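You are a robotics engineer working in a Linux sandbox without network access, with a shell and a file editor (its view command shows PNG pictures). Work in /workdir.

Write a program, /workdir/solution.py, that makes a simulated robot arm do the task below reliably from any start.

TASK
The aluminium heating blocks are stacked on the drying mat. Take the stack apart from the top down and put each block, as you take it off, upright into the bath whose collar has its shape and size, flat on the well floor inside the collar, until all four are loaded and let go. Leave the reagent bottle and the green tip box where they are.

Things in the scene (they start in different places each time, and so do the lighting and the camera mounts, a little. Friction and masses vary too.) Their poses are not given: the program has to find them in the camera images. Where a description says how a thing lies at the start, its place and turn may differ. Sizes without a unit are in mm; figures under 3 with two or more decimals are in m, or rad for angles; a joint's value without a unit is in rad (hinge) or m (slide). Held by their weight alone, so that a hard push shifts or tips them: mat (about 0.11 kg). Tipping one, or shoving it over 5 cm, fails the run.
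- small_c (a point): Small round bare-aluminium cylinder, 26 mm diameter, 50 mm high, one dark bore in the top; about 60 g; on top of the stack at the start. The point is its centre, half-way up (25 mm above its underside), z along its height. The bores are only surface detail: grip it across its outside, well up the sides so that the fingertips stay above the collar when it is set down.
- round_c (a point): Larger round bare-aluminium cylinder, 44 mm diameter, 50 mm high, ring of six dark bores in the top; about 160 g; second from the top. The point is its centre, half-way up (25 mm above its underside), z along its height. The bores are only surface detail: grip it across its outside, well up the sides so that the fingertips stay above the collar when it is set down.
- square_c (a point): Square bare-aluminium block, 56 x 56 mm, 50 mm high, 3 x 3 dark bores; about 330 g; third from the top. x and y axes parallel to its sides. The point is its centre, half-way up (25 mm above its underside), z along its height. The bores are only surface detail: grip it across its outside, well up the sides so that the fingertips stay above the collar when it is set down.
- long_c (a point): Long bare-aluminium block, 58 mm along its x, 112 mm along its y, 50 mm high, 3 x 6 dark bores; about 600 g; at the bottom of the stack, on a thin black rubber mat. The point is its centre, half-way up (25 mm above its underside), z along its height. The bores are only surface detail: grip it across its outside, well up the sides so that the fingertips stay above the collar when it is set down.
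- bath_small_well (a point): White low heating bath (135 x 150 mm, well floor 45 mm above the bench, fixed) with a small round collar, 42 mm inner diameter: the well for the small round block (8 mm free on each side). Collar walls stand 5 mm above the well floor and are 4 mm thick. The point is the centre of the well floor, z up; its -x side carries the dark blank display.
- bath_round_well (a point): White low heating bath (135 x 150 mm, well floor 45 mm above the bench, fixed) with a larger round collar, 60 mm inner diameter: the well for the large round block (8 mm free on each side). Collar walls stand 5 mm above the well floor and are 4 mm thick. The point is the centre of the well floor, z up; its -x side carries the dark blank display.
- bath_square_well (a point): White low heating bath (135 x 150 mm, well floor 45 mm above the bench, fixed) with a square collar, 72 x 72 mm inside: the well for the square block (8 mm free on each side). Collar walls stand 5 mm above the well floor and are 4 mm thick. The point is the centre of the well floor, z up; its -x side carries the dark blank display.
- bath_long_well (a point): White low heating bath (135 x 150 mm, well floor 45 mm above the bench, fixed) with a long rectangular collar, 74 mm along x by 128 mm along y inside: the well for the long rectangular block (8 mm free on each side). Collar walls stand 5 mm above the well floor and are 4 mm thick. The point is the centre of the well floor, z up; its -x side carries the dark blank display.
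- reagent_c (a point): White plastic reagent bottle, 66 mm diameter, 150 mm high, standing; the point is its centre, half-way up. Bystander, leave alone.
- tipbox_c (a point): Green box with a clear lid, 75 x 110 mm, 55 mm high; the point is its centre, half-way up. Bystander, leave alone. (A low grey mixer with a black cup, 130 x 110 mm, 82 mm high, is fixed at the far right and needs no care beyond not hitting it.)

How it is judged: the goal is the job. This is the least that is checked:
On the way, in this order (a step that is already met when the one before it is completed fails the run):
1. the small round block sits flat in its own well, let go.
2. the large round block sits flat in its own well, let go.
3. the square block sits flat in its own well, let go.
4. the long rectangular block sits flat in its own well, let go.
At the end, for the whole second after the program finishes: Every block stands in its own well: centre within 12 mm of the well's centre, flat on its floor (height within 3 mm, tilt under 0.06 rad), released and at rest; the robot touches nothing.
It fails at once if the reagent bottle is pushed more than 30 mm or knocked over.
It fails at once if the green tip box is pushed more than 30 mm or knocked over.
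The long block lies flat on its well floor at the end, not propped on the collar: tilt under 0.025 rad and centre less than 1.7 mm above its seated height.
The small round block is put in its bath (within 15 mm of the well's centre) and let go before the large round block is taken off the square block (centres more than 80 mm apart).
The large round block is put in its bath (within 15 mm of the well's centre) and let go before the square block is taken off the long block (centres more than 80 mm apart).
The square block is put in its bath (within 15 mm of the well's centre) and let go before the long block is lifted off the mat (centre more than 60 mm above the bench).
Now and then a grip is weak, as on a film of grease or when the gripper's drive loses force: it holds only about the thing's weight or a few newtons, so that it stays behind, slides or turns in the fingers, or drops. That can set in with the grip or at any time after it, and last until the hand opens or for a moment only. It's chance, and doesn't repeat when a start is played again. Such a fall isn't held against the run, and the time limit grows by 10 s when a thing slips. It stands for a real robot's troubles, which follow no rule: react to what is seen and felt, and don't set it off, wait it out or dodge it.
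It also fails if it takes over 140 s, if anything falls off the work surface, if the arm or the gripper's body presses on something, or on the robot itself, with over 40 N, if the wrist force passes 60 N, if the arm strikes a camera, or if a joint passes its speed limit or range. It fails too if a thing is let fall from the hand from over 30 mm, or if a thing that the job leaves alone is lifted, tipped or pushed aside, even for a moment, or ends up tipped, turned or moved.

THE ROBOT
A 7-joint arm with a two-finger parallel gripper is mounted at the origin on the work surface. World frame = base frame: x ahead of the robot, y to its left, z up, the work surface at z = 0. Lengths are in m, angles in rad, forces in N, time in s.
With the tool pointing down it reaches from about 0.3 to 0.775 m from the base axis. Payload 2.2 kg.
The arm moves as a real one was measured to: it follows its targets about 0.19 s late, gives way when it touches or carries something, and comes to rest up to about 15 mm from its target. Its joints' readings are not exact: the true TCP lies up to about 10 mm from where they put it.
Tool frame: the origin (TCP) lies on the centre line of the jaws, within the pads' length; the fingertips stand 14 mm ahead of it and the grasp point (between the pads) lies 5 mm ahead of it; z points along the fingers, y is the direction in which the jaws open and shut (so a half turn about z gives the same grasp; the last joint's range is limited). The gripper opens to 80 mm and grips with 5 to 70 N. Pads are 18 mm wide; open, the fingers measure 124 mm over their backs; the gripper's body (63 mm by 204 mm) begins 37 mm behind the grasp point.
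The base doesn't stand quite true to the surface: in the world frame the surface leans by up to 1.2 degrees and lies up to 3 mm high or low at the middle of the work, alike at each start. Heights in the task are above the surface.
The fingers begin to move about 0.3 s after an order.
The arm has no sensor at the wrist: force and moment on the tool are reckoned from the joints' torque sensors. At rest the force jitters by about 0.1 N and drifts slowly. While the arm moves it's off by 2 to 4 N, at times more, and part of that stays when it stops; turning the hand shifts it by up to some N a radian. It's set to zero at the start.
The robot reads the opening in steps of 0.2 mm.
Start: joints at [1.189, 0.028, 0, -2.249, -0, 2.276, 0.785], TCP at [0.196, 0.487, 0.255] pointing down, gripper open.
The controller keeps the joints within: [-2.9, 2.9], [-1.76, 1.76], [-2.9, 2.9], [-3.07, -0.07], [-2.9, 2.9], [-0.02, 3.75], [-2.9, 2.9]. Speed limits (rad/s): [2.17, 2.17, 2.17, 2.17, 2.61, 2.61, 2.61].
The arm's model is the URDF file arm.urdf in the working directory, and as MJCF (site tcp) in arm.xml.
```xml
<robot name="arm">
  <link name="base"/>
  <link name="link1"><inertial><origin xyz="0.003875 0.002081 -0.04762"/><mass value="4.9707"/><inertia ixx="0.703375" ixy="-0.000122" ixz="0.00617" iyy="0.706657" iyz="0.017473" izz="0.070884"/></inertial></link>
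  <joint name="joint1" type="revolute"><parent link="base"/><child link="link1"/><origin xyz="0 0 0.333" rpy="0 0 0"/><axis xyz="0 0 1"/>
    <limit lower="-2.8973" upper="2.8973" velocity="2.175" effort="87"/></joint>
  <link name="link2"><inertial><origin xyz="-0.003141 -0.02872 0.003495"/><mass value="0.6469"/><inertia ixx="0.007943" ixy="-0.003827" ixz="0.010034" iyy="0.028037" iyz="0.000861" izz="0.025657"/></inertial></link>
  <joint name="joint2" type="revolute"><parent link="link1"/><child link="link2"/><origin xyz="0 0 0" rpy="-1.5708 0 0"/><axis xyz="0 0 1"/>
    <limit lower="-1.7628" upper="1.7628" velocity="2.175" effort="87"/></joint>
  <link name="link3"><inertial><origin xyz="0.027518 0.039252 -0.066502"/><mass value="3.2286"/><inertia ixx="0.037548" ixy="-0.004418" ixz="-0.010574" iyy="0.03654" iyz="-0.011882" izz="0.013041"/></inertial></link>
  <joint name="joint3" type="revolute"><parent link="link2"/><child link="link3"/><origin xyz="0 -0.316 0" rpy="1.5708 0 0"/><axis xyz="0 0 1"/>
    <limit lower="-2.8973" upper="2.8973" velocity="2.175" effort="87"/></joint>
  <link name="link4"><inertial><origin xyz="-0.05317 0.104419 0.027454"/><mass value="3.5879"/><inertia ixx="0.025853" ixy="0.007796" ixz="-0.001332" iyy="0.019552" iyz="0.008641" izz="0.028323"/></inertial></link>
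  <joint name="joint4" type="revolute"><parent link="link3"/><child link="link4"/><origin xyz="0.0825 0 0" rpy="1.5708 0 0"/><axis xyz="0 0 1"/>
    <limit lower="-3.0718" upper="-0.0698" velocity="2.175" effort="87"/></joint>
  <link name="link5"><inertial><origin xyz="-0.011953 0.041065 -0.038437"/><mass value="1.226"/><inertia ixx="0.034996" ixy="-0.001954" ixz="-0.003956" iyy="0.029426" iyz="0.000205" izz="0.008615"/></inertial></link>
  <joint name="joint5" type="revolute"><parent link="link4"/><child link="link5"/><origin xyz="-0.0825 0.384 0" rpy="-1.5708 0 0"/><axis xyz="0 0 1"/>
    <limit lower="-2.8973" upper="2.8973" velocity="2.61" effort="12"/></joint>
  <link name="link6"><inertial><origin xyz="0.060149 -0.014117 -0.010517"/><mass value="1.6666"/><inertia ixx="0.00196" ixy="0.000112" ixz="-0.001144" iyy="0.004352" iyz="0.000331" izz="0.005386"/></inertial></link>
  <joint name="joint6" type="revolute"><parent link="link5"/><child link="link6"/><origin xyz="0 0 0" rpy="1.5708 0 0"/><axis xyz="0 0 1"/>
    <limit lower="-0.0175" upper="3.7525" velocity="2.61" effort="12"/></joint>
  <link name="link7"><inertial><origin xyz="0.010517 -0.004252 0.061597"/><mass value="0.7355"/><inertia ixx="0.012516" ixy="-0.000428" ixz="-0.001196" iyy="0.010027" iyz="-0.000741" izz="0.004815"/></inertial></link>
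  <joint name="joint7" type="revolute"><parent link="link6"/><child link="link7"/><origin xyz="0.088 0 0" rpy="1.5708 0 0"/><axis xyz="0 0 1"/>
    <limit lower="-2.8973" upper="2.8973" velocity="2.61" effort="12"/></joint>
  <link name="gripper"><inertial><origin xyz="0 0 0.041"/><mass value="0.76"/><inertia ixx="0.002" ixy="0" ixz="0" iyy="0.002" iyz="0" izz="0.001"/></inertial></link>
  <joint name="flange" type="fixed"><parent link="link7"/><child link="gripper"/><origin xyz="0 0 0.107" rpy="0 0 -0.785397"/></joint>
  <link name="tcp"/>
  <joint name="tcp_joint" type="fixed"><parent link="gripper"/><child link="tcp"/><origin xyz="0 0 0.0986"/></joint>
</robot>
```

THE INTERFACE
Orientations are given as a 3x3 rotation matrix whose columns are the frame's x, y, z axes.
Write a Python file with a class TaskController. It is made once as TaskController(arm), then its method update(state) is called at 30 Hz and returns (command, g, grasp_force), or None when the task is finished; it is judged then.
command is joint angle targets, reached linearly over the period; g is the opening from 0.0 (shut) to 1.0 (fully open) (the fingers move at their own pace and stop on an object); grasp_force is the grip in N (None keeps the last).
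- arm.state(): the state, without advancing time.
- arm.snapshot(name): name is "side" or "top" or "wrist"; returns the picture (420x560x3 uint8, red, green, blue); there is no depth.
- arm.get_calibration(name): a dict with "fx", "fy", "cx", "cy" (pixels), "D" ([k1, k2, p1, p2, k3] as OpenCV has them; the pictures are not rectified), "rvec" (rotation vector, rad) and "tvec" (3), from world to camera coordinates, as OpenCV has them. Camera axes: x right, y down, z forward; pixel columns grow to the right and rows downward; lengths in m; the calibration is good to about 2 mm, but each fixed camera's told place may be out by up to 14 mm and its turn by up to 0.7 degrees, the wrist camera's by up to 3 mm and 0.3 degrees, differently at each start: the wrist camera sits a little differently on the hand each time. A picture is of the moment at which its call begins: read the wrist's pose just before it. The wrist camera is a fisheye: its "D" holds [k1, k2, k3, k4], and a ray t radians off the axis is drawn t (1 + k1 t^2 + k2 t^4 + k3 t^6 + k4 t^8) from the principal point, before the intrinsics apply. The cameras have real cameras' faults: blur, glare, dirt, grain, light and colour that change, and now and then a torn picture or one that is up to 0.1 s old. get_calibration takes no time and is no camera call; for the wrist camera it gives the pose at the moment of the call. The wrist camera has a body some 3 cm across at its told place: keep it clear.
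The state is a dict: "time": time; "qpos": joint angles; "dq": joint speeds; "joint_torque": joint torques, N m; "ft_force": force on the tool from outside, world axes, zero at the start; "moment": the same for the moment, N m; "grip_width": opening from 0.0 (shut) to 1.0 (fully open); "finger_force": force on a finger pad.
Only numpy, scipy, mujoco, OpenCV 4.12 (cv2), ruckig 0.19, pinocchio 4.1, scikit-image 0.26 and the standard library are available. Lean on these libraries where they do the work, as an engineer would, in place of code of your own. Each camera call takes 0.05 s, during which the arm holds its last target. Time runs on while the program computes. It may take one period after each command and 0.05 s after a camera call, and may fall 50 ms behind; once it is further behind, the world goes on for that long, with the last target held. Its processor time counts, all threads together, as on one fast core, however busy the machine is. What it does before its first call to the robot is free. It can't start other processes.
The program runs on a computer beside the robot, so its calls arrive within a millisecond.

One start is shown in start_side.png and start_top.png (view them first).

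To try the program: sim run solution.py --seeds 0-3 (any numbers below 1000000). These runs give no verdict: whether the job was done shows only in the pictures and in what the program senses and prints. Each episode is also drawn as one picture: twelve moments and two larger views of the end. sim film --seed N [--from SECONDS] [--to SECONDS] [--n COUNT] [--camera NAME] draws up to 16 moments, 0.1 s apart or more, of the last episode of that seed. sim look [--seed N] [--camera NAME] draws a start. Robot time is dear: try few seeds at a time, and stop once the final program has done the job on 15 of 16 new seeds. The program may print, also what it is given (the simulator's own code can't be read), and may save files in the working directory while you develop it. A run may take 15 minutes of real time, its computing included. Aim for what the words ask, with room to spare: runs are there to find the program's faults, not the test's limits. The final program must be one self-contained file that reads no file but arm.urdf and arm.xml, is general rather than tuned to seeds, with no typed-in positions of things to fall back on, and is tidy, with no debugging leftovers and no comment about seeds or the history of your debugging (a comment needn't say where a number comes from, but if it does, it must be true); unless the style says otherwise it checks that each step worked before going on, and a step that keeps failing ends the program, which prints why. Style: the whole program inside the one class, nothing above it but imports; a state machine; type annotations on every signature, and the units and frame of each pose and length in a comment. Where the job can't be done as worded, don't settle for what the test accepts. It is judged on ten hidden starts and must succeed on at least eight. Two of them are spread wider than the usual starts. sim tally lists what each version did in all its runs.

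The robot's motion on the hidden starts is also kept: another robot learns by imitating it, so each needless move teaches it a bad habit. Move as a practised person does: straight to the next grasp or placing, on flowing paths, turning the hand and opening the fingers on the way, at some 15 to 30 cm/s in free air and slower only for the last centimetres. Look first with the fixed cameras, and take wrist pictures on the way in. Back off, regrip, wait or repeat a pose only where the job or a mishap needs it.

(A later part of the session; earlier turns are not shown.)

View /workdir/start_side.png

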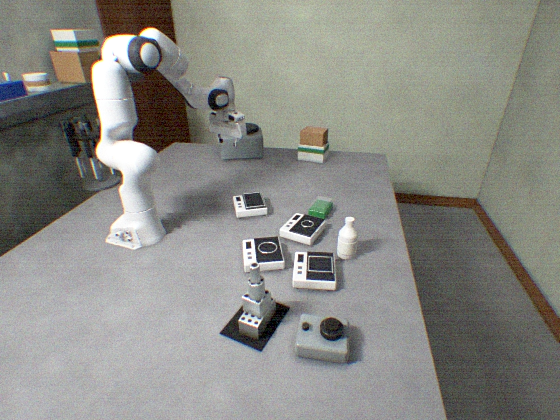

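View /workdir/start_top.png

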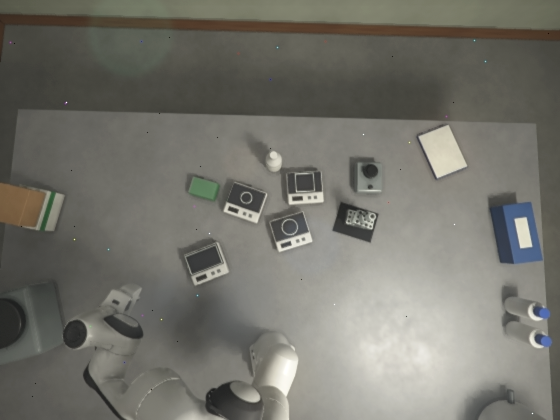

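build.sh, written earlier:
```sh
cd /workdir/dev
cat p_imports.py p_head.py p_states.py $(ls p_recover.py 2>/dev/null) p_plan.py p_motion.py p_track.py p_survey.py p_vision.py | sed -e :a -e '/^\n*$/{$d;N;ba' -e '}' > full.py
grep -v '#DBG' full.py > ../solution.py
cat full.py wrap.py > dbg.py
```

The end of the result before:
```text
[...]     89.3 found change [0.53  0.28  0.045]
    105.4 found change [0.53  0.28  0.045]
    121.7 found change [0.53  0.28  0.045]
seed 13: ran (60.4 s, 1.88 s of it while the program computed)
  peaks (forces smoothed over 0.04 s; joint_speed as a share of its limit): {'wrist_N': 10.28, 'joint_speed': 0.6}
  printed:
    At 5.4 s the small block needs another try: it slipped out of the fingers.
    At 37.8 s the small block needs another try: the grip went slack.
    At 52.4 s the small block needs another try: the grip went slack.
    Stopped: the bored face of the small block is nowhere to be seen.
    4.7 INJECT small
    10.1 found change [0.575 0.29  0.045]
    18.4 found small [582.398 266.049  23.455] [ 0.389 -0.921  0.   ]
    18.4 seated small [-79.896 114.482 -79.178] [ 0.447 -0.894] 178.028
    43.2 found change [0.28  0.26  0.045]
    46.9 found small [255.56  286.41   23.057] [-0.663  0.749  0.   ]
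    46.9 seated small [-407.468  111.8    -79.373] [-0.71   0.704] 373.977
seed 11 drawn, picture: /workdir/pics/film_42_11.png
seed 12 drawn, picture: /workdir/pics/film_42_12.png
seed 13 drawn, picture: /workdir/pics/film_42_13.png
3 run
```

```bash
cd /workdir; python dev/off.py n r11 7 7.3 | grep cand; python dev/off.py n r12 7 29 | grep -v 'mat\|sight bath'; python dev/off.py n r12 68 90 | grep 'STATE\|cand';  python dev/off.py n r13 10 53 | grep -v 'mat\|sight bath'; python /tmp/c.py 11:7.2,12.7 12:13,16,19,22,26,35,70,75 13:18,20,30,35,37.5
```

View /workdir/pics/w.png

```text
7.10 cand 0.924 0.844 0.906 1.0 0.392 [477.    7.1 100.9] [0.008 0.018 1.   ]
8.26 STATE _stand_back small off [369.4 125.  -26.8] goal [ 0.115 -0.341  0.25   1.189  0.     0.   ]
10.53 found change [ 0.38  -0.09   0.045]
10.53 STATE _seek small off [-236.  -181.4   99. ] goal [ 0.352 -0.161  0.15   1.189  0.     0.   ]
12.86 STATE _seek small off [  -0.5 -158.7   -1.6] goal [ 0.352 -0.001  0.15   1.189  0.     0.   ]
14.51 STATE _seek small off [121.9 193.1  -0.9] goal [ 0.23  -0.193  0.15   1.189  0.     0.   ]
16.32 STATE _seek small off [-106.7  113.6   14.3] goal [ 0.352 -0.321  0.15   1.189  0.     0.   ]
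18.04 STATE _seek small off [-160.5 -159.7   -2.6] goal [ 0.512 -0.161  0.15   1.189  0.     0.   ]
19.54 cand 0.951 0.9 0.938 1.0 0.256 [ 404.2 -120.    16.2] [ 0.994 -0.079  0.07 ]
19.54 cand 0.902 0.894 0.938 1.0 0.298 [ 404.1 -120.    16.2] [ 0.996 -0.046  0.071]
19.54 cand 0.862 0.898 0.938 1.0 0.259 [ 404.2 -120.    16.2] [ 0.993 -0.093  0.071]
19.59 found small [ 404.2 -120.    16.2] [ 0.997 -0.079  0.   ]
19.59 seated small [-101.2  195.4  -81.3] [ 0.998 -0.056] 246.2
19.59 grip small 0.02 0.0 0.62 56.7 70.2 [ 0.384 -0.118  0.016  3.062 -0.951 -0.   ]
19.59 grip small 0.02 0.004 0.62 21.7 35.8 [ 0.384 -0.118  0.02   3.062 -0.951 -0.   ]
19.59 grip small 0.02 -0.004 -0.95 11.3 31.3 [ 0.384 -0.118  0.02  -0.079  0.621  0.   ]
19.59 grip small 0.014 -0.004 -0.95 11.3 30.8 [ 0.39  -0.119  0.02  -0.079  0.621  0.   ]
19.59 STATE _approach small off [121.  -41.7 127.7] goal [ 0.39  -0.119  0.02  -0.079  0.621  0.   ]
19.86 sight small [ 402.7 -120.    13.5] -0.073 [ 0.995 -0.082  0.053] share 1.0 1.0 v 0.005
20.04 sight small [ 401.  -120.7   11. ] -0.073 [ 0.993 -0.078  0.088] share 1.0 1.0 v 0.018
20.23 sight small [ 400.  -120.4    9.2] -0.073 [ 0.991 -0.088  0.098] share 1.0 1.0 v 0.053
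20.41 sight small [ 398.8 -120.5    8. ] -0.074 [ 0.99  -0.092  0.102] share 1.0 1.0 v 0.088
20.59 sight small [ 397.9 -120.3    7. ] -0.075 [ 0.99  -0.091  0.107] share 1.0 1.0 v 0.096
20.77 sight small [ 397.4 -119.9    6.9] -0.072 [ 0.987 -0.123  0.106] share 1.0 1.0 v 0.083
20.96 sight small [ 396.8 -119.3    6.8] -0.061 [ 0.988 -0.13   0.088] share 0.906 1.0 v 0.089
21.14 sight small [ 395.3 -119.2    6.9] -0.006 [ 0.987 -0.149  0.054] share 0.938 1.0 v 0.09
21.32 sight small [ 395.3 -118.2    7.3] 0.036 [ 0.992 -0.123  0.035] share 0.875 1.0 v 0.081
21.51 sight small [ 393.  -117.2    6.3] 1.87 [ 0.991 -0.136 -0.003] share 0.906 1.0 v 0.073
21.66 STATE _descend small off [43.6 -7.2 58.6] goal [ 0.383 -0.117  0.012 -0.137  0.624 -0.   ]
21.69 sight small [ 391.  -116.5    5.1] 2.887 [ 0.994 -0.102 -0.045] share 0.938 1.0 v 0.07
21.88 sight small [ 390.5 -116.1    5.3] 2.914 [ 0.996 -0.074 -0.053] share 1.0 1.0 v 0.081
22.06 sight small [ 386.1 -115.7    4.1] 2.934 [ 0.994 -0.088 -0.064] share 1.0 1.0 v 0.072
22.24 sight small [ 388.1 -115.5    6.7] 2.919 [ 0.997 -0.045 -0.056] share 0.938 1.0 v 0.076
22.66 STATE _close small off [2.993 0.961 0.697] goal [ 0.378 -0.116  0.011 -0.043  0.677  0.   ]
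23.32 STATE _carry small off [-118.   201.6  -74.7] goal [ 0.498 -0.316  0.085 -0.047 -0.951  0.   ]
23.36 load [ 4.4  1.2 -3.9] [ 0.814 -0.003] -0.018 share 0.625 1.0
23.36 load [0.756 2.103 0.461] [ 0.814 -0.003] -0.018 share 0.812 1.0
23.36 STATE _carry small off [-120.5  201.   -86.9] goal [ 0.5   -0.316  0.097 -0.054 -0.952  0.   ]
23.74 load [ 2.667  1.803 -1.372] [ 0.814 -0.003] -0.018 share 0.938 1.0
24.12 load [ 3.831  0.66  -0.772] [ 0.814 -0.003] -0.018 share 0.281 1.0
24.12 load [ 14.8  -0.  -15. ] [ 0.814 -0.003] -0.018 share 1.0 1.0
24.12 STATE _carry small off [-119.5  195.7  -11.1] goal [ 0.504 -0.318  0.077 -0.065 -0.951  0.   ]
24.51 load [ 16.6  -0.3 -16.9] [ 0.814 -0.003] -0.018 share 1.0 1.0
24.89 load [ 17.6  -0.5 -18.1] [ 0.814 -0.003] -0.018 share 1.0 1.0
25.18 load [ 17.9  -0.6 -18.4] [ 0.814 -0.003] -0.018 share 1.0 1.0
25.36 load [ 18.   -0.6 -18.6] [ 0.814 -0.003] -0.018 share 1.0 1.0
25.54 load [ 18.   -0.6 -18.6] [ 0.814 -0.003] -0.018 share 1.0 1.0
25.73 load [ 18.1  -0.6 -18.7] [ 0.814 -0.003] -0.018 share 1.0 1.0
25.91 load [ 18.   -0.6 -18.6] [ 0.814 -0.003] -0.018 share 1.0 1.0
26.09 load [ 17.9  -0.6 -18.5] [ 0.814 -0.003] -0.018 share 1.0 1.0
26.27 load [ 17.8  -0.6 -18.4] [ 0.814 -0.003] -0.018 share 1.0 1.0
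26.46 load [ 17.7  -0.6 -18.4] [ 0.814 -0.003] -0.018 share 1.0 1.0
26.64 load [ 17.6  -0.6 -18.3] [ 0.814 -0.003] -0.018 share 1.0 1.0
26.79 STATE _lower small off [-4.2  2.6 41.3] goal [ 0.509 -0.316  0.07  -0.107 -0.95   0.   ]
26.82 load [ 17.6  -0.6 -18.4] [ 0.814 -0.003] -0.018 share 1.0 1.0
27.01 load [ 17.6  -0.6 -18.4] [ 0.814 -0.003] -0.018 share 1.0 1.0
27.36 STATE _release small off [0.9 8.3 3.9] goal [ 0.509 -0.316  0.07  -0.114 -0.95   0.   ]
27.79 grip round 0.02 0.0 0.0 3.895 7.8 [ 0.508  0.119  0.133 -0.113 -0.    -0.   ]
27.79 STATE _approach round off [   2.1 -426.4  -63.4] goal [ 0.508  0.119  0.133 -0.113 -0.    -0.   ]
27.99 load [ 21.2  10.2 -25.4] [ 0.808 -0.007] -0.01 share 0.625 1.0
28.18 load [ 15.7   9.1 -22.9] [ 0.81  -0.007] -0.015 share 0.688 1.0
28.18 seated small [-4.6 -0.4 -1.9] [ 0.028 -0.022] 5.9
68.35 STATE _let_go long off [ -4.7 -19.7  52.4] goal [0.548 0.344 0.076 1.338 0.    0.   ]
68.75 STATE _seek long off [ 11.8  49.5 -82.4] goal [0.534 0.286 0.2   1.343 0.    0.   ]
70.33 STATE _stand_back long off [487.8 -70.  -52.9] goal [0.048 0.357 0.25  1.343 0.    0.   ]
73.07 STATE _seek long off [-464.9  151.6   98.9] goal [0.513 0.206 0.15  1.343 0.    0.   ]
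76.74 STATE _seek long off [  -0.3 -159.6   -3.3] goal [0.513 0.366 0.15  1.343 0.    0.   ]
78.92 STATE _seek long off [160.  159.1  -2.5] goal [0.353 0.206 0.15  1.343 0.    0.   ]
81.28 STATE _seek long off [-160.9  160.1   -1.6] goal [0.513 0.046 0.15  1.343 0.    0.   ]
83.59 STATE _seek long off [-160.1 -159.9   -3. ] goal [0.673 0.206 0.15  1.343 0.    0.   ]
86.05 STATE _stand_back long off [ 624.9 -151.4 -102.5] goal [0.048 0.357 0.25  1.343 0.    0.   ]
89.35 STATE _seek long off [-464.9  149.6   97.4] goal [0.513 0.206 0.15  1.343 0.    0.   ]
10.09 found change [0.575 0.29  0.045]
10.09 STATE _seek small off [-412.1  115.5   98.9] goal [0.547 0.219 0.15  1.189 0.    0.   ]
12.97 STATE _seek small off [  -0.1 -159.9  -51.7] goal [0.547 0.379 0.199 1.189 0.    0.   ]
14.86 STATE _seek small off [159.9 159.3  47.1] goal [0.387 0.219 0.15  1.189 0.    0.   ]
16.81 STATE _seek small off [-160.1  160.3   -1.5] goal [0.547 0.059 0.15  1.189 0.    0.   ]
18.31 cand 0.801 0.737 0.938 1.0 0.349 [582.4 266.   23.5] [ 0.389 -0.921 -0.026]
18.31 cand 0.753 0.719 0.906 1.0 0.37 [582.4 265.9  23.5] [ 0.355 -0.934 -0.026]
18.31 cand 0.753 0.732 0.906 1.0 0.365 [582.5 266.1  23.5] [ 0.383 -0.924 -0.025]
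18.31 cand 0.699 0.724 0.938 1.0 0.341 [582.7 266.2  23.5] [ 0.359 -0.933 -0.025]
18.36 found small [582.4 266.   23.5] [ 0.389 -0.921  0.   ]
18.36 seated small [-79.9 114.5 -79.2] [ 0.447 -0.894] 178.0
18.36 grip small 0.02 0.0 1.571 49.4 76.3 [ 0.575  0.284  0.023  1.97  -0.     0.   ]
18.36 grip small 0.02 0.004 1.571 33.4 60.9 [ 0.575  0.284  0.027  1.97  -0.     0.   ]
18.36 STATE _approach small off [ -28.1 -224.4  120.4] goal [ 0.575  0.284  0.027  1.97  -0.     0.   ]
18.75 sight small [582.5 265.8  23.6] 1.974 [ 0.373 -0.928 -0.028] share 0.938 1.0 v 0.001
20.78 STATE _descend small off [-1.5 -0.8 42.3] goal [ 0.575  0.284  0.028  1.953 -0.    -0.   ]
21.55 STATE _close small off [-2.  -1.7 10.7] goal [ 0.575  0.284  0.028  1.953 -0.    -0.   ]
22.22 STATE _carry small off [253.8  80.7  -1.3] goal [ 0.321  0.203  0.029 -1.022  0.     0.   ]
26.17 STATE _lower small off [ 0.9 -1.3 44.2] goal [ 0.321  0.203  0.029 -1.022  0.     0.   ]
27.18 STATE _release small off [-2.3 -2.  -8.2] goal [ 0.321  0.203  0.029 -1.022  0.     0.   ]
27.65 grip small 0.02 -0.004 -0.95 46.6 77.0 [ 0.319  0.202  0.021  2.119  0.649 -0.   ]
27.65 grip small 0.02 -0.004 -0.95 46.6 58.4 [ 0.319  0.202  0.021  2.119  0.649 -0.   ]
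27.65 grip small 0.02 0.0 1.571 30.3 45.5 [ 0.319  0.201  0.017 -1.023 -0.     0.   ]
27.65 grip small 0.02 0.004 1.571 7.1 22.9 [ 0.319  0.201  0.021 -1.023 -0.     0.   ]
27.65 STATE _approach small off [-0.022  0.395 -0.382] goal [ 0.319  0.201  0.021 -1.023 -0.     0.   ]
29.67 STATE _descend small off [-1.1 -1.5 41.4] goal [ 0.319  0.201  0.021 -1.023 -0.    -0.   ]
30.43 STATE _close small off [-2.3 -1.9 10.8] goal [ 0.319  0.201  0.021 -1.023 -0.    -0.   ]
31.10 STATE _carry small off [ 56.6 -72.9  -3. ] goal [ 0.262  0.273  0.022 -0.776  0.    -0.   ]
32.20 STATE _lower small off [-1.2 -2.1 44.7] goal [ 0.262  0.273  0.022 -0.776  0.    -0.   ]
33.12 STATE _release small off [-1.28  -1.639 -3.082] goal [ 0.262  0.273  0.022 -0.776  0.    -0.   ]
33.55 grip small 0.02 -0.004 -0.95 46.1 77.6 [0.262 0.274 0.02  2.366 0.648 0.   ]
33.55 grip small 0.02 -0.004 -0.95 46.1 57.3 [0.262 0.274 0.02  2.366 0.648 0.   ]
33.55 grip small 0.02 0.0 1.571 28.5 42.8 [ 0.262  0.274  0.016 -0.776 -0.    -0.   ]
33.55 grip small 0.02 0.004 1.571 6.3 21.2 [ 0.262  0.274  0.02  -0.776 -0.    -0.   ]
33.55 STATE _approach small off [-0.901 -1.155 -1.294] goal [ 0.262  0.274  0.02  -0.776 -0.    -0.   ]
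35.60 STATE _descend small off [-1.  -1.3 41.7] goal [ 0.262  0.274  0.02  -0.776 -0.    -0.   ]
36.37 STATE _close small off [-1.9 -2.2 11.1] goal [ 0.262  0.274  0.02  -0.776 -0.    -0.   ]
37.03 STATE _carry small off [ 16.2 -16.5  -3.6] goal [ 0.244  0.289  0.023 -0.714  0.    -0.   ]
37.22 STATE _set_back small off [ 16.2 -16.4  -3.5] goal [ 0.244  0.289  0.023 -0.714  0.    -0.   ]
37.75 STATE _let_go small off [ 17.7 -15.   -1. ] goal [ 0.244  0.289  0.023 -0.714  0.    -0.   ]
38.18 STATE _seek small off [ 14.2 -14.1 -54.9] goal [ 0.247  0.288  0.076 -0.776  0.     0.   ]
39.63 STATE _seek small off [  29.9  -28.6 -124.6] goal [ 0.219  0.316  0.2   -0.75   0.     0.   ]
41.28 STATE _stand_back small off [286.4 -38.8 -52.1] goal [-0.068  0.354  0.25   0.046  0.     0.   ]
43.25 found change [0.28  0.26  0.045]
43.25 STATE _seek small off [-271.4   95.4   96.6] goal [0.204 0.257 0.15  0.046 0.    0.   ]
45.60 STATE _seek small off [  -0.3 -162.2   -1.8] goal [0.204 0.417 0.15  0.046 0.    0.   ]
46.83 cand 0.877 0.876 0.875 1.0 0.338 [255.8 286.7  23.1] [-0.678  0.733  0.053]
46.83 cand 0.742 0.876 0.906 1.0 0.314 [255.6 286.4  23.1] [-0.662  0.748  0.049]
46.83 cand 0.689 0.849 0.875 1.0 0.304 [254.7 285.1  23.1] [-0.659  0.751  0.043]
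46.88 found small [255.6 286.4  23.1] [-0.663  0.749  0.   ]
46.88 seated small [-407.5  111.8  -79.4] [-0.71   0.704] 374.0
46.88 grip small 0.02 -0.004 -0.78 77.8 92.3 [0.269 0.271 0.027 2.295 0.791 0.   ]
46.88 grip small 0.02 0.0 -0.95 45.5 64.5 [0.269 0.271 0.023 2.295 0.621 0.   ]
46.88 grip small 0.02 -0.004 -0.95 14.3 33.9 [0.269 0.271 0.027 2.295 0.621 0.   ]
46.88 grip small 0.014 -0.004 -0.95 14.3 33.4 [0.265 0.276 0.027 2.295 0.621 0.   ]
46.88 STATE _approach small off [-59.6 139.2 120.4] goal [0.265 0.276 0.027 2.295 0.621 0.   ]
48.15 sight small [257.1 285.2  21.1] 2.292 [-0.72   0.694  0.028] share 0.969 1.0 v 0.054
48.33 sight small [257.2 281.5  17.5] 2.034 [-0.741  0.672  0.008] share 0.969 1.0 v 0.053
48.52 sight small [257.6 278.5  14.8] -0.694 [-0.744  0.665 -0.068] share 0.969 1.0 v 0.057
48.70 sight small [258.2 276.7  13.8] -0.709 [-0.747  0.655 -0.109] share 1.0 1.0 v 0.053
48.88 sight small [259.  275.9  12.8] -0.715 [-0.743  0.653 -0.146] share 1.0 1.0 v 0.05
49.07 sight small [260.2 275.   11.6] -0.716 [-0.739  0.656 -0.151] share 1.0 1.0 v 0.054
49.25 sight small [261.  274.9  11.1] -0.716 [-0.734  0.665 -0.136] share 0.969 1.0 v 0.059
49.43 sight small [262.6 275.   10.1] -0.709 [-0.736  0.669 -0.105] share 0.906 1.0 v 0.054
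49.62 sight small [263.7 275.9   9.9] -0.706 [-0.726  0.682 -0.094] share 0.906 1.0 v 0.058
49.80 sight small [265.2 276.2   9.2] -0.687 [-0.731  0.679 -0.067] share 0.938 1.0 v 0.065
49.98 sight small [266.1 275.2   8.7] -0.676 [-0.727  0.685 -0.057] share 0.938 1.0 v 0.089
49.98 STATE _descend small off [-32.5  34.   62.8] goal [ 0.271  0.268  0.017  2.385  0.677 -0.   ]
50.17 sight small [266.4 274.6   9. ] -0.684 [-0.722  0.689 -0.063] share 1.0 1.0 v 0.079
50.35 sight small [268.2 272.9   8.5] -0.644 [-0.69   0.723 -0.042] share 1.0 1.0 v 0.068
50.53 sight small [269.6 271.5   8.5] 0.958 [-0.672  0.74   0.001] share 1.0 1.0 v 0.078
51.02 STATE _close small off [-1.834  0.627  1.872] goal [0.275 0.264 0.014 2.308 0.619 0.   ]
51.68 STATE _carry small off [-381.1  120.6  -74.3] goal [ 0.657  0.144  0.088  1.785 -0.949 -0.   ]
51.72 load [ 8.8  1.9 -2.5] [0.813 0.   ] 0.006 share 0.969 1.0
51.87 STATE _set_back small off [-377.6  119.8  -79.7] goal [ 0.654  0.145  0.094  1.785 -0.949 -0.   ]
52.40 STATE _let_go small off [-378.2  119.6  -79.6] goal [ 0.654  0.145  0.094  1.785 -0.949 -0.   ]
52.83 STATE _seek small off [ 10.  -10.1 -55.9] goal [0.265 0.275 0.07  2.308 0.    0.   ]
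```

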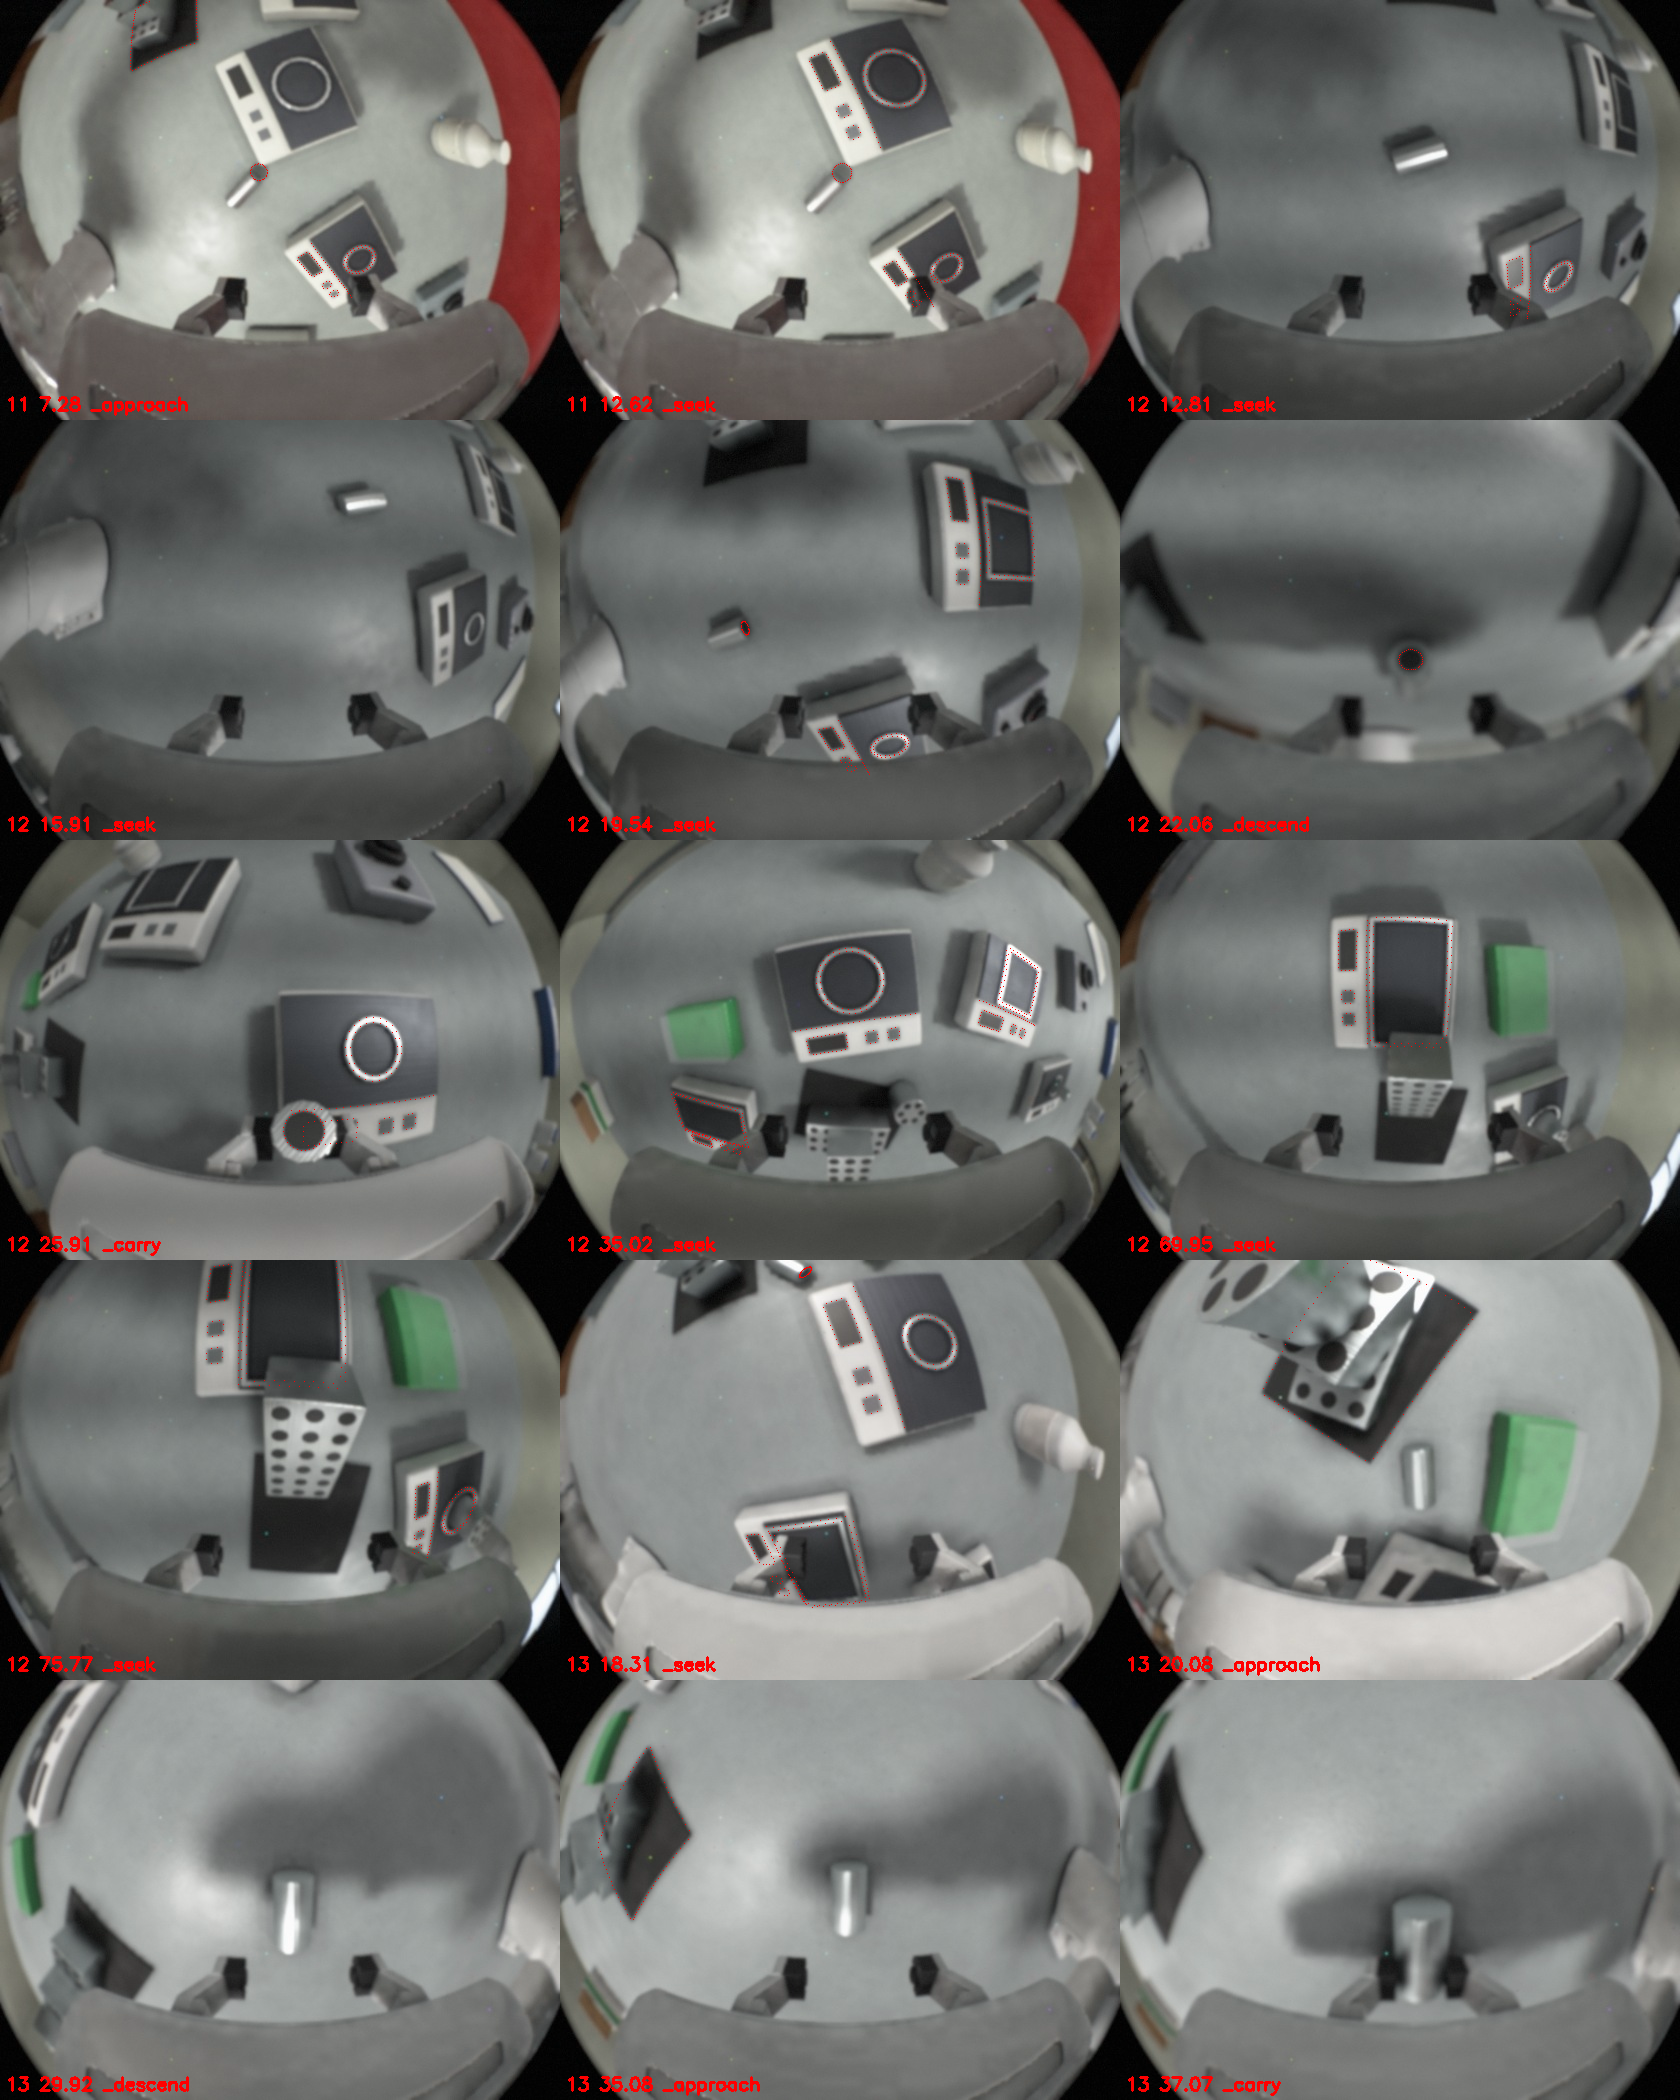

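```bash
cd /workdir; for s in 11 12 13; do cp data/r$s.pkl data/d$s.pkl; done; PYTHONPATH=dev python - <<'E'
from ed import *
sub('p_track','''seen = self.sightings[name][-8:]''','''seen = sorted(self.sightings[name], key=lambda fit: -fit.distance)[-8:]''',
'''        drift = 0.0005 + 0.015 * np.linalg.norm(points - [fit.seen_from for fit in seen], axis=1)  # m''',
'''        drift = 0.0005 + 0.015 * np.array([fit.distance for fit in seen])  # m, of the arm's readings on the way there''',
'''            fit.seen_from = view.hand[:3, 3]
''','''            fit.distance = np.linalg.norm((fit.pose - view.hand)[:3, 3])  # m
            if fit.pose[2, 2] < 0.7:
                fit.pose = self._settled(fit.pose, view.eye)
''',
'''                matches += self._search(view, self.block, guess, reach, turns, 0.0015, 6 if self.block == "small" else 1)
        if self.block == "small":  # a button, a collar or a knob would pass for its one bore
            known = KDTree(np.vstack([self._project(view, self._apply(pose, self.models[name][:, :3]))
                                      for name, pose in self.poses.items() if name in self.models.keys() - {"small"}]))
            matches = [(score, pose) for score, pose in matches if np.percentile(
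                known.query(self._project(view, self._apply(pose, self.models["small"][:, :3])))[0], 70) > 5]
''','''                matches += self._search(view, self.block, guess, reach, turns, cell, 4 if self.block == "small" else 1)
        if self.block == "small":
            matches = self._true_bores(view, matches)
''','''        matches = []
''','''        cell = 0.0015 if self.block in self.CYLINDERS else 0.002  # m
        matches = []
''',
'''            fit = fit and self._fit(view, self.block, self._settled(fit.pose, view.eye), (0.003,) * 3 + (0.1,) * 3)
''','''            if fit:
                (_, pose), = self._search(view, self.block, self._settled(fit.pose, view.eye),
                                          self.HALF[self.block][1] - 0.008, [0.0], 0.001)
                fit = self._fit(view, self.block, pose, (0.005, 0.005, 0.005, 0.1, 0.1, 0.1))
''','''    def _settled(''','''    def _true_bores(self, view: SimpleNamespace,
                    matches: list[tuple[float, np.ndarray]]) -> list[tuple[float, np.ndarray]]:
        """Those matches for the small block's one bore that are neither a shadow nor a button, collar or knob."""
        known = KDTree(np.vstack([self._project(view, self._apply(pose, self.models[name][:, :3]))
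                                  for name, pose in self.poses.items() if name in self.models.keys() - {"small"}]))
        dark = 0.55 * np.median(view.grey)
        kept = []
        for score, pose in matches:
            rim = self._project(view, self._apply(pose, self.models["small"][:, :3]))
            inside = self._sample(view.grey, (0.4 * rim + 0.6 * rim.mean(0))[None])
            if inside.mean() < dark and np.percentile(known.query(rim)[0], 70) > 5:
                kept.append((score, pose))
        return kept

    def _settled(''')
sub('p_states','''        self.stopover = None
        cost, self.grip, self.goal = self._choose_grip()
        if cost > 0.07 and self.poses[self.block][2, 2] < 0.8:  # toppled, with no room to stand it up from there
''','''        in_the_open, self.stopover = self.stopover is not None, None
        cost, self.grip, self.goal = self._choose_grip()
        if cost > 0.07 and self.poses[self.block][2, 2] < 0.8 and not in_the_open:  # no room to stand it up from there
''','''            if self.block == self.BLOCKS[0]:
''','''            if self.block == self.BLOCKS[0] and not self.failures[self.block]:
''','''        elif not self.route and (self.stopover is not None or self.doubt.get("bath_" + self.block, 1) < 0.0035
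                                 or self._waited() > 2):''','''        elif not self.route and (self._aimed() or self._waited() > 2):''',
'''    def _firm(''','''    def _aimed(self) -> bool:
        """Whether the well is known closely enough, and a steeply tilted hand has settled, to let the block down."""
        known = self.stopover is not None or self.doubt.get("bath_" + self.block, 1) < 0.0035
        return known and (abs(self.goal[4]) < 0.3 or (self._waited() > 0.5 and self._off_goal() < 0.002))

    def _firm(''',
'''        self.lookouts = [self._lookout(self.lost_at[:2], max(0.2, self.lost_at[2] + 0.07), 0.04, guesses, 0.11)]
        if np.linalg.norm(self.lost_at[:2] - former[:2, 3]) < 0.04:
            self.lookouts.insert(0, self._lookout(former[:2, 3], former[2, 3] + 0.06, 0.0, [former], 0.035))''',
'''        self.lookouts = [self._lookout(self.lost_at[:2], max(0.18, self.lost_at[2]), 0.06, guesses, 0.12)]
        if np.linalg.norm(self.lost_at[:2] - former[:2, 3]) < 0.04:
            before_face = former[:2, 3] + 0.04 * former[:2, 2]
            self.lookouts.insert(0, self._lookout(before_face, former[2, 3] + 0.06, 0.0, [former], 0.035))''',
'(-0.022, 0.022)','(-0.022, 0.0, 0.022)','guesses, 0.035) for side in sides]','guesses, reach) for side in sides]',
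'''        sides = 0.16''','''        reach = 0.025 + 0.6 * self.HALF[self.block][1]  # m
        sides = 0.16''',
'''        if self._push() > (2.5 if self.yielding else 9) or height < -0.008 or''','''        if self._push() > (2.5 if self.yielding else 9) or height < -0.012 or''')
sub('p_head','ATTEMPTS = 6','ATTEMPTS = 7')
E
sh dev/build.sh; cat > /tmp/e.py <<'E'
import sys;sys.path.insert(0,'dev')
from off import *
for n,t in(('d13',37.1),('d13',51.7),('d12',50.3),('r5',11.1)):
    print(n,[(round(l['st']['finger_force'],1)) for l in load(n)['log'] if t-.15<l['st']['time']<t+.8])
for n,b,spot,t0,t1 in(('d12','long',(.53,.28),73,86),('d12','small',(.38,-.09),11,20),('d12','round',(.54,.055),39,41),('d13','small',(.575,.29),11,18.4),('d11','small',(.45,.01),7,13)):
    d=load(n);c=C(A(d['log'][0]['st']));c.layout=d['layout'];c.block=b
    c._top_view=lambda:c._view(d['ims'][0]['im'],d['ims'][0]['cal'],None);c._find_change=lambda v:np.r_[spot,.045];c._waited=lambda:1;c._next_lookout=lambda:0;c._stand_back();N=[];c.note=lambda *a,draw=0:N.append(a)
    for i in d['ims']:
        if i['state']=='_seek' and t0<i['st']['time']<t1:
            c._sense(i['st']);c.poses=i['poses'];t=time.process_time();N.clear();p=c._discover(c._view(i['im'],i['cal'],i['hand']),c.lookouts[0].guesses,c.lookouts[0].reach)
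            print(n,b,'%.1f %.2f'%(i['st']['time'],time.process_time()-t),len(N),None if p is None else (p[:3,3],p[:3,2]))
# small bore radius, from the round block's height
for s in (5,6,7,8,9,10):
    d=load(f'r{s}');c=C(A(d['log'][0]['st']));zr=np.median([a[2][2] for t,a in d['notes'] if a[:2]==('sight','round') and a[2][2]>130])/1e3+.05;R=[]
    for i in d['ims']:
        for m,p in i['draw']:
            if m=='small' and i['state'] in('_approach','_descend') and p[2,3]>.18:
                c._sense(i['st']);v=c._view(i['im'],i['cal'],i['hand']);f=c._fit(v,m,p,(.1,.1,.1,.01,.01,.1))
                if f and f.share>.9:R.append(8*(v.eye[2]-zr)/(v.eye[2]-f.pose[2,3]))
    print(s,np.array(R))
E
OMP_NUM_THREADS=1 python /tmp/e.py
```

```text
d13 [0.0, 0.0, 39.9, 39.8, 39.8, 40.0, 26.5, 24.0, 23.4, 23.3, 23.2, 23.2, 23.2, 23.2, 23.2, 23.2, 23.2, 23.2, 23.2, 23.2, 23.2, 23.2, 23.2, 23.2, 23.2, 23.2, 23.2]
d13 [0.2, 0.0, 0.1, 39.7, 39.6, 39.6, 40.1, 12.6, 4.9, 3.7, 3.4, 3.4, 3.4, 3.4, 3.4, 3.4, 3.4, 3.4, 3.4, 3.4, 3.4, 3.4, 3.4, 3.4, 3.4, 3.4]
d12 [0.0, 65.0, 65.0, 65.0, 65.0, 41.6, 30.0, 27.8, 27.3, 27.1, 27.1, 27.1, 27.1, 27.1, 27.1, 27.1, 27.1, 27.1, 27.1, 27.1, 27.1, 27.1, 27.1, 27.1, 27.1, 27.1]
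r5 [49.9, 49.9, 50.0, 16.8, 11.3, 10.3, 10.0, 10.0, 10.0, 10.0, 10.0, 10.0, 10.0, 10.0, 10.0, 10.0, 10.0, 10.0, 10.0, 10.0, 10.0, 10.0, 10.0, 10.0, 10.0, 10.0, 10.0]
found change [0.53  0.28  0.045]
d12 long 75.8 1.75 0 None
d12 long 78.0 1.59 0 None
d12 long 80.4 1.64 3 (array([0.532, 0.229, 0.075]), array([-0.172, -0.563,  0.808]))
d12 long 82.7 1.56 0 None
d12 long 85.0 1.71 0 None
found change [ 0.38  -0.09   0.045]
d12 small 12.4 0.03 0 None
d12 small 12.6 0.01 0 None
d12 small 12.8 0.02 0 None
d12 small 14.1 0.09 0 None
d12 small 14.3 0.04 0 None
d12 small 14.5 0.09 0 None
d12 small 15.9 0.03 0 None
d12 small 16.1 0.03 0 None
d12 small 16.3 0.03 0 None
d12 small 17.6 0.04 0 None
d12 small 17.8 0.04 0 None
d12 small 18.0 0.04 0 None
d12 small 19.5 0.09 3 (array([ 0.404, -0.12 ,  0.016]), array([ 0.996, -0.09 ,  0.   ]))
found change [0.54  0.055 0.045]
d12 round 40.5 0.72 10 (array([0.545, 0.048, 0.053]), array([-0.029,  0.011,  1.   ]))
found change [0.575 0.29  0.045]
d13 small 12.6 0.02 0 None
d13 small 12.7 0.02 0 None
d13 small 12.9 0.02 0 None
d13 small 14.4 0.05 0 None
d13 small 14.6 0.05 0 None
d13 small 14.8 0.05 0 None
d13 small 16.4 0.09 0 None
d13 small 16.6 0.09 0 None
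d13 small 16.8 0.09 0 None
d13 small 18.3 0.09 5 (array([0.582, 0.266, 0.023]), array([ 0.371, -0.928,  0.   ]))
found change [0.45  0.01  0.045]
d11 small 7.1 0.01 0 None
d11 small 11.0 0.01 0 None
d11 small 11.2 0.01 0 None
d11 small 11.3 0.01 0 None
d11 small 12.4 0.01 0 None
d11 small 12.6 0.01 0 None
5 [7.901 7.876 7.946 8.027 8.133 8.177]
6 [7.664 7.704 7.852 8.07  8.114]
7 [7.671 7.795 7.963 8.047 8.106 8.174]
8 [7.413 7.309 7.296 7.506 7.728 8.062]
9 [7.805 7.932 8.048 8.175 8.269 8.425]
10 [7.695 7.83  7.975 8.054 8.134 8.263]
```

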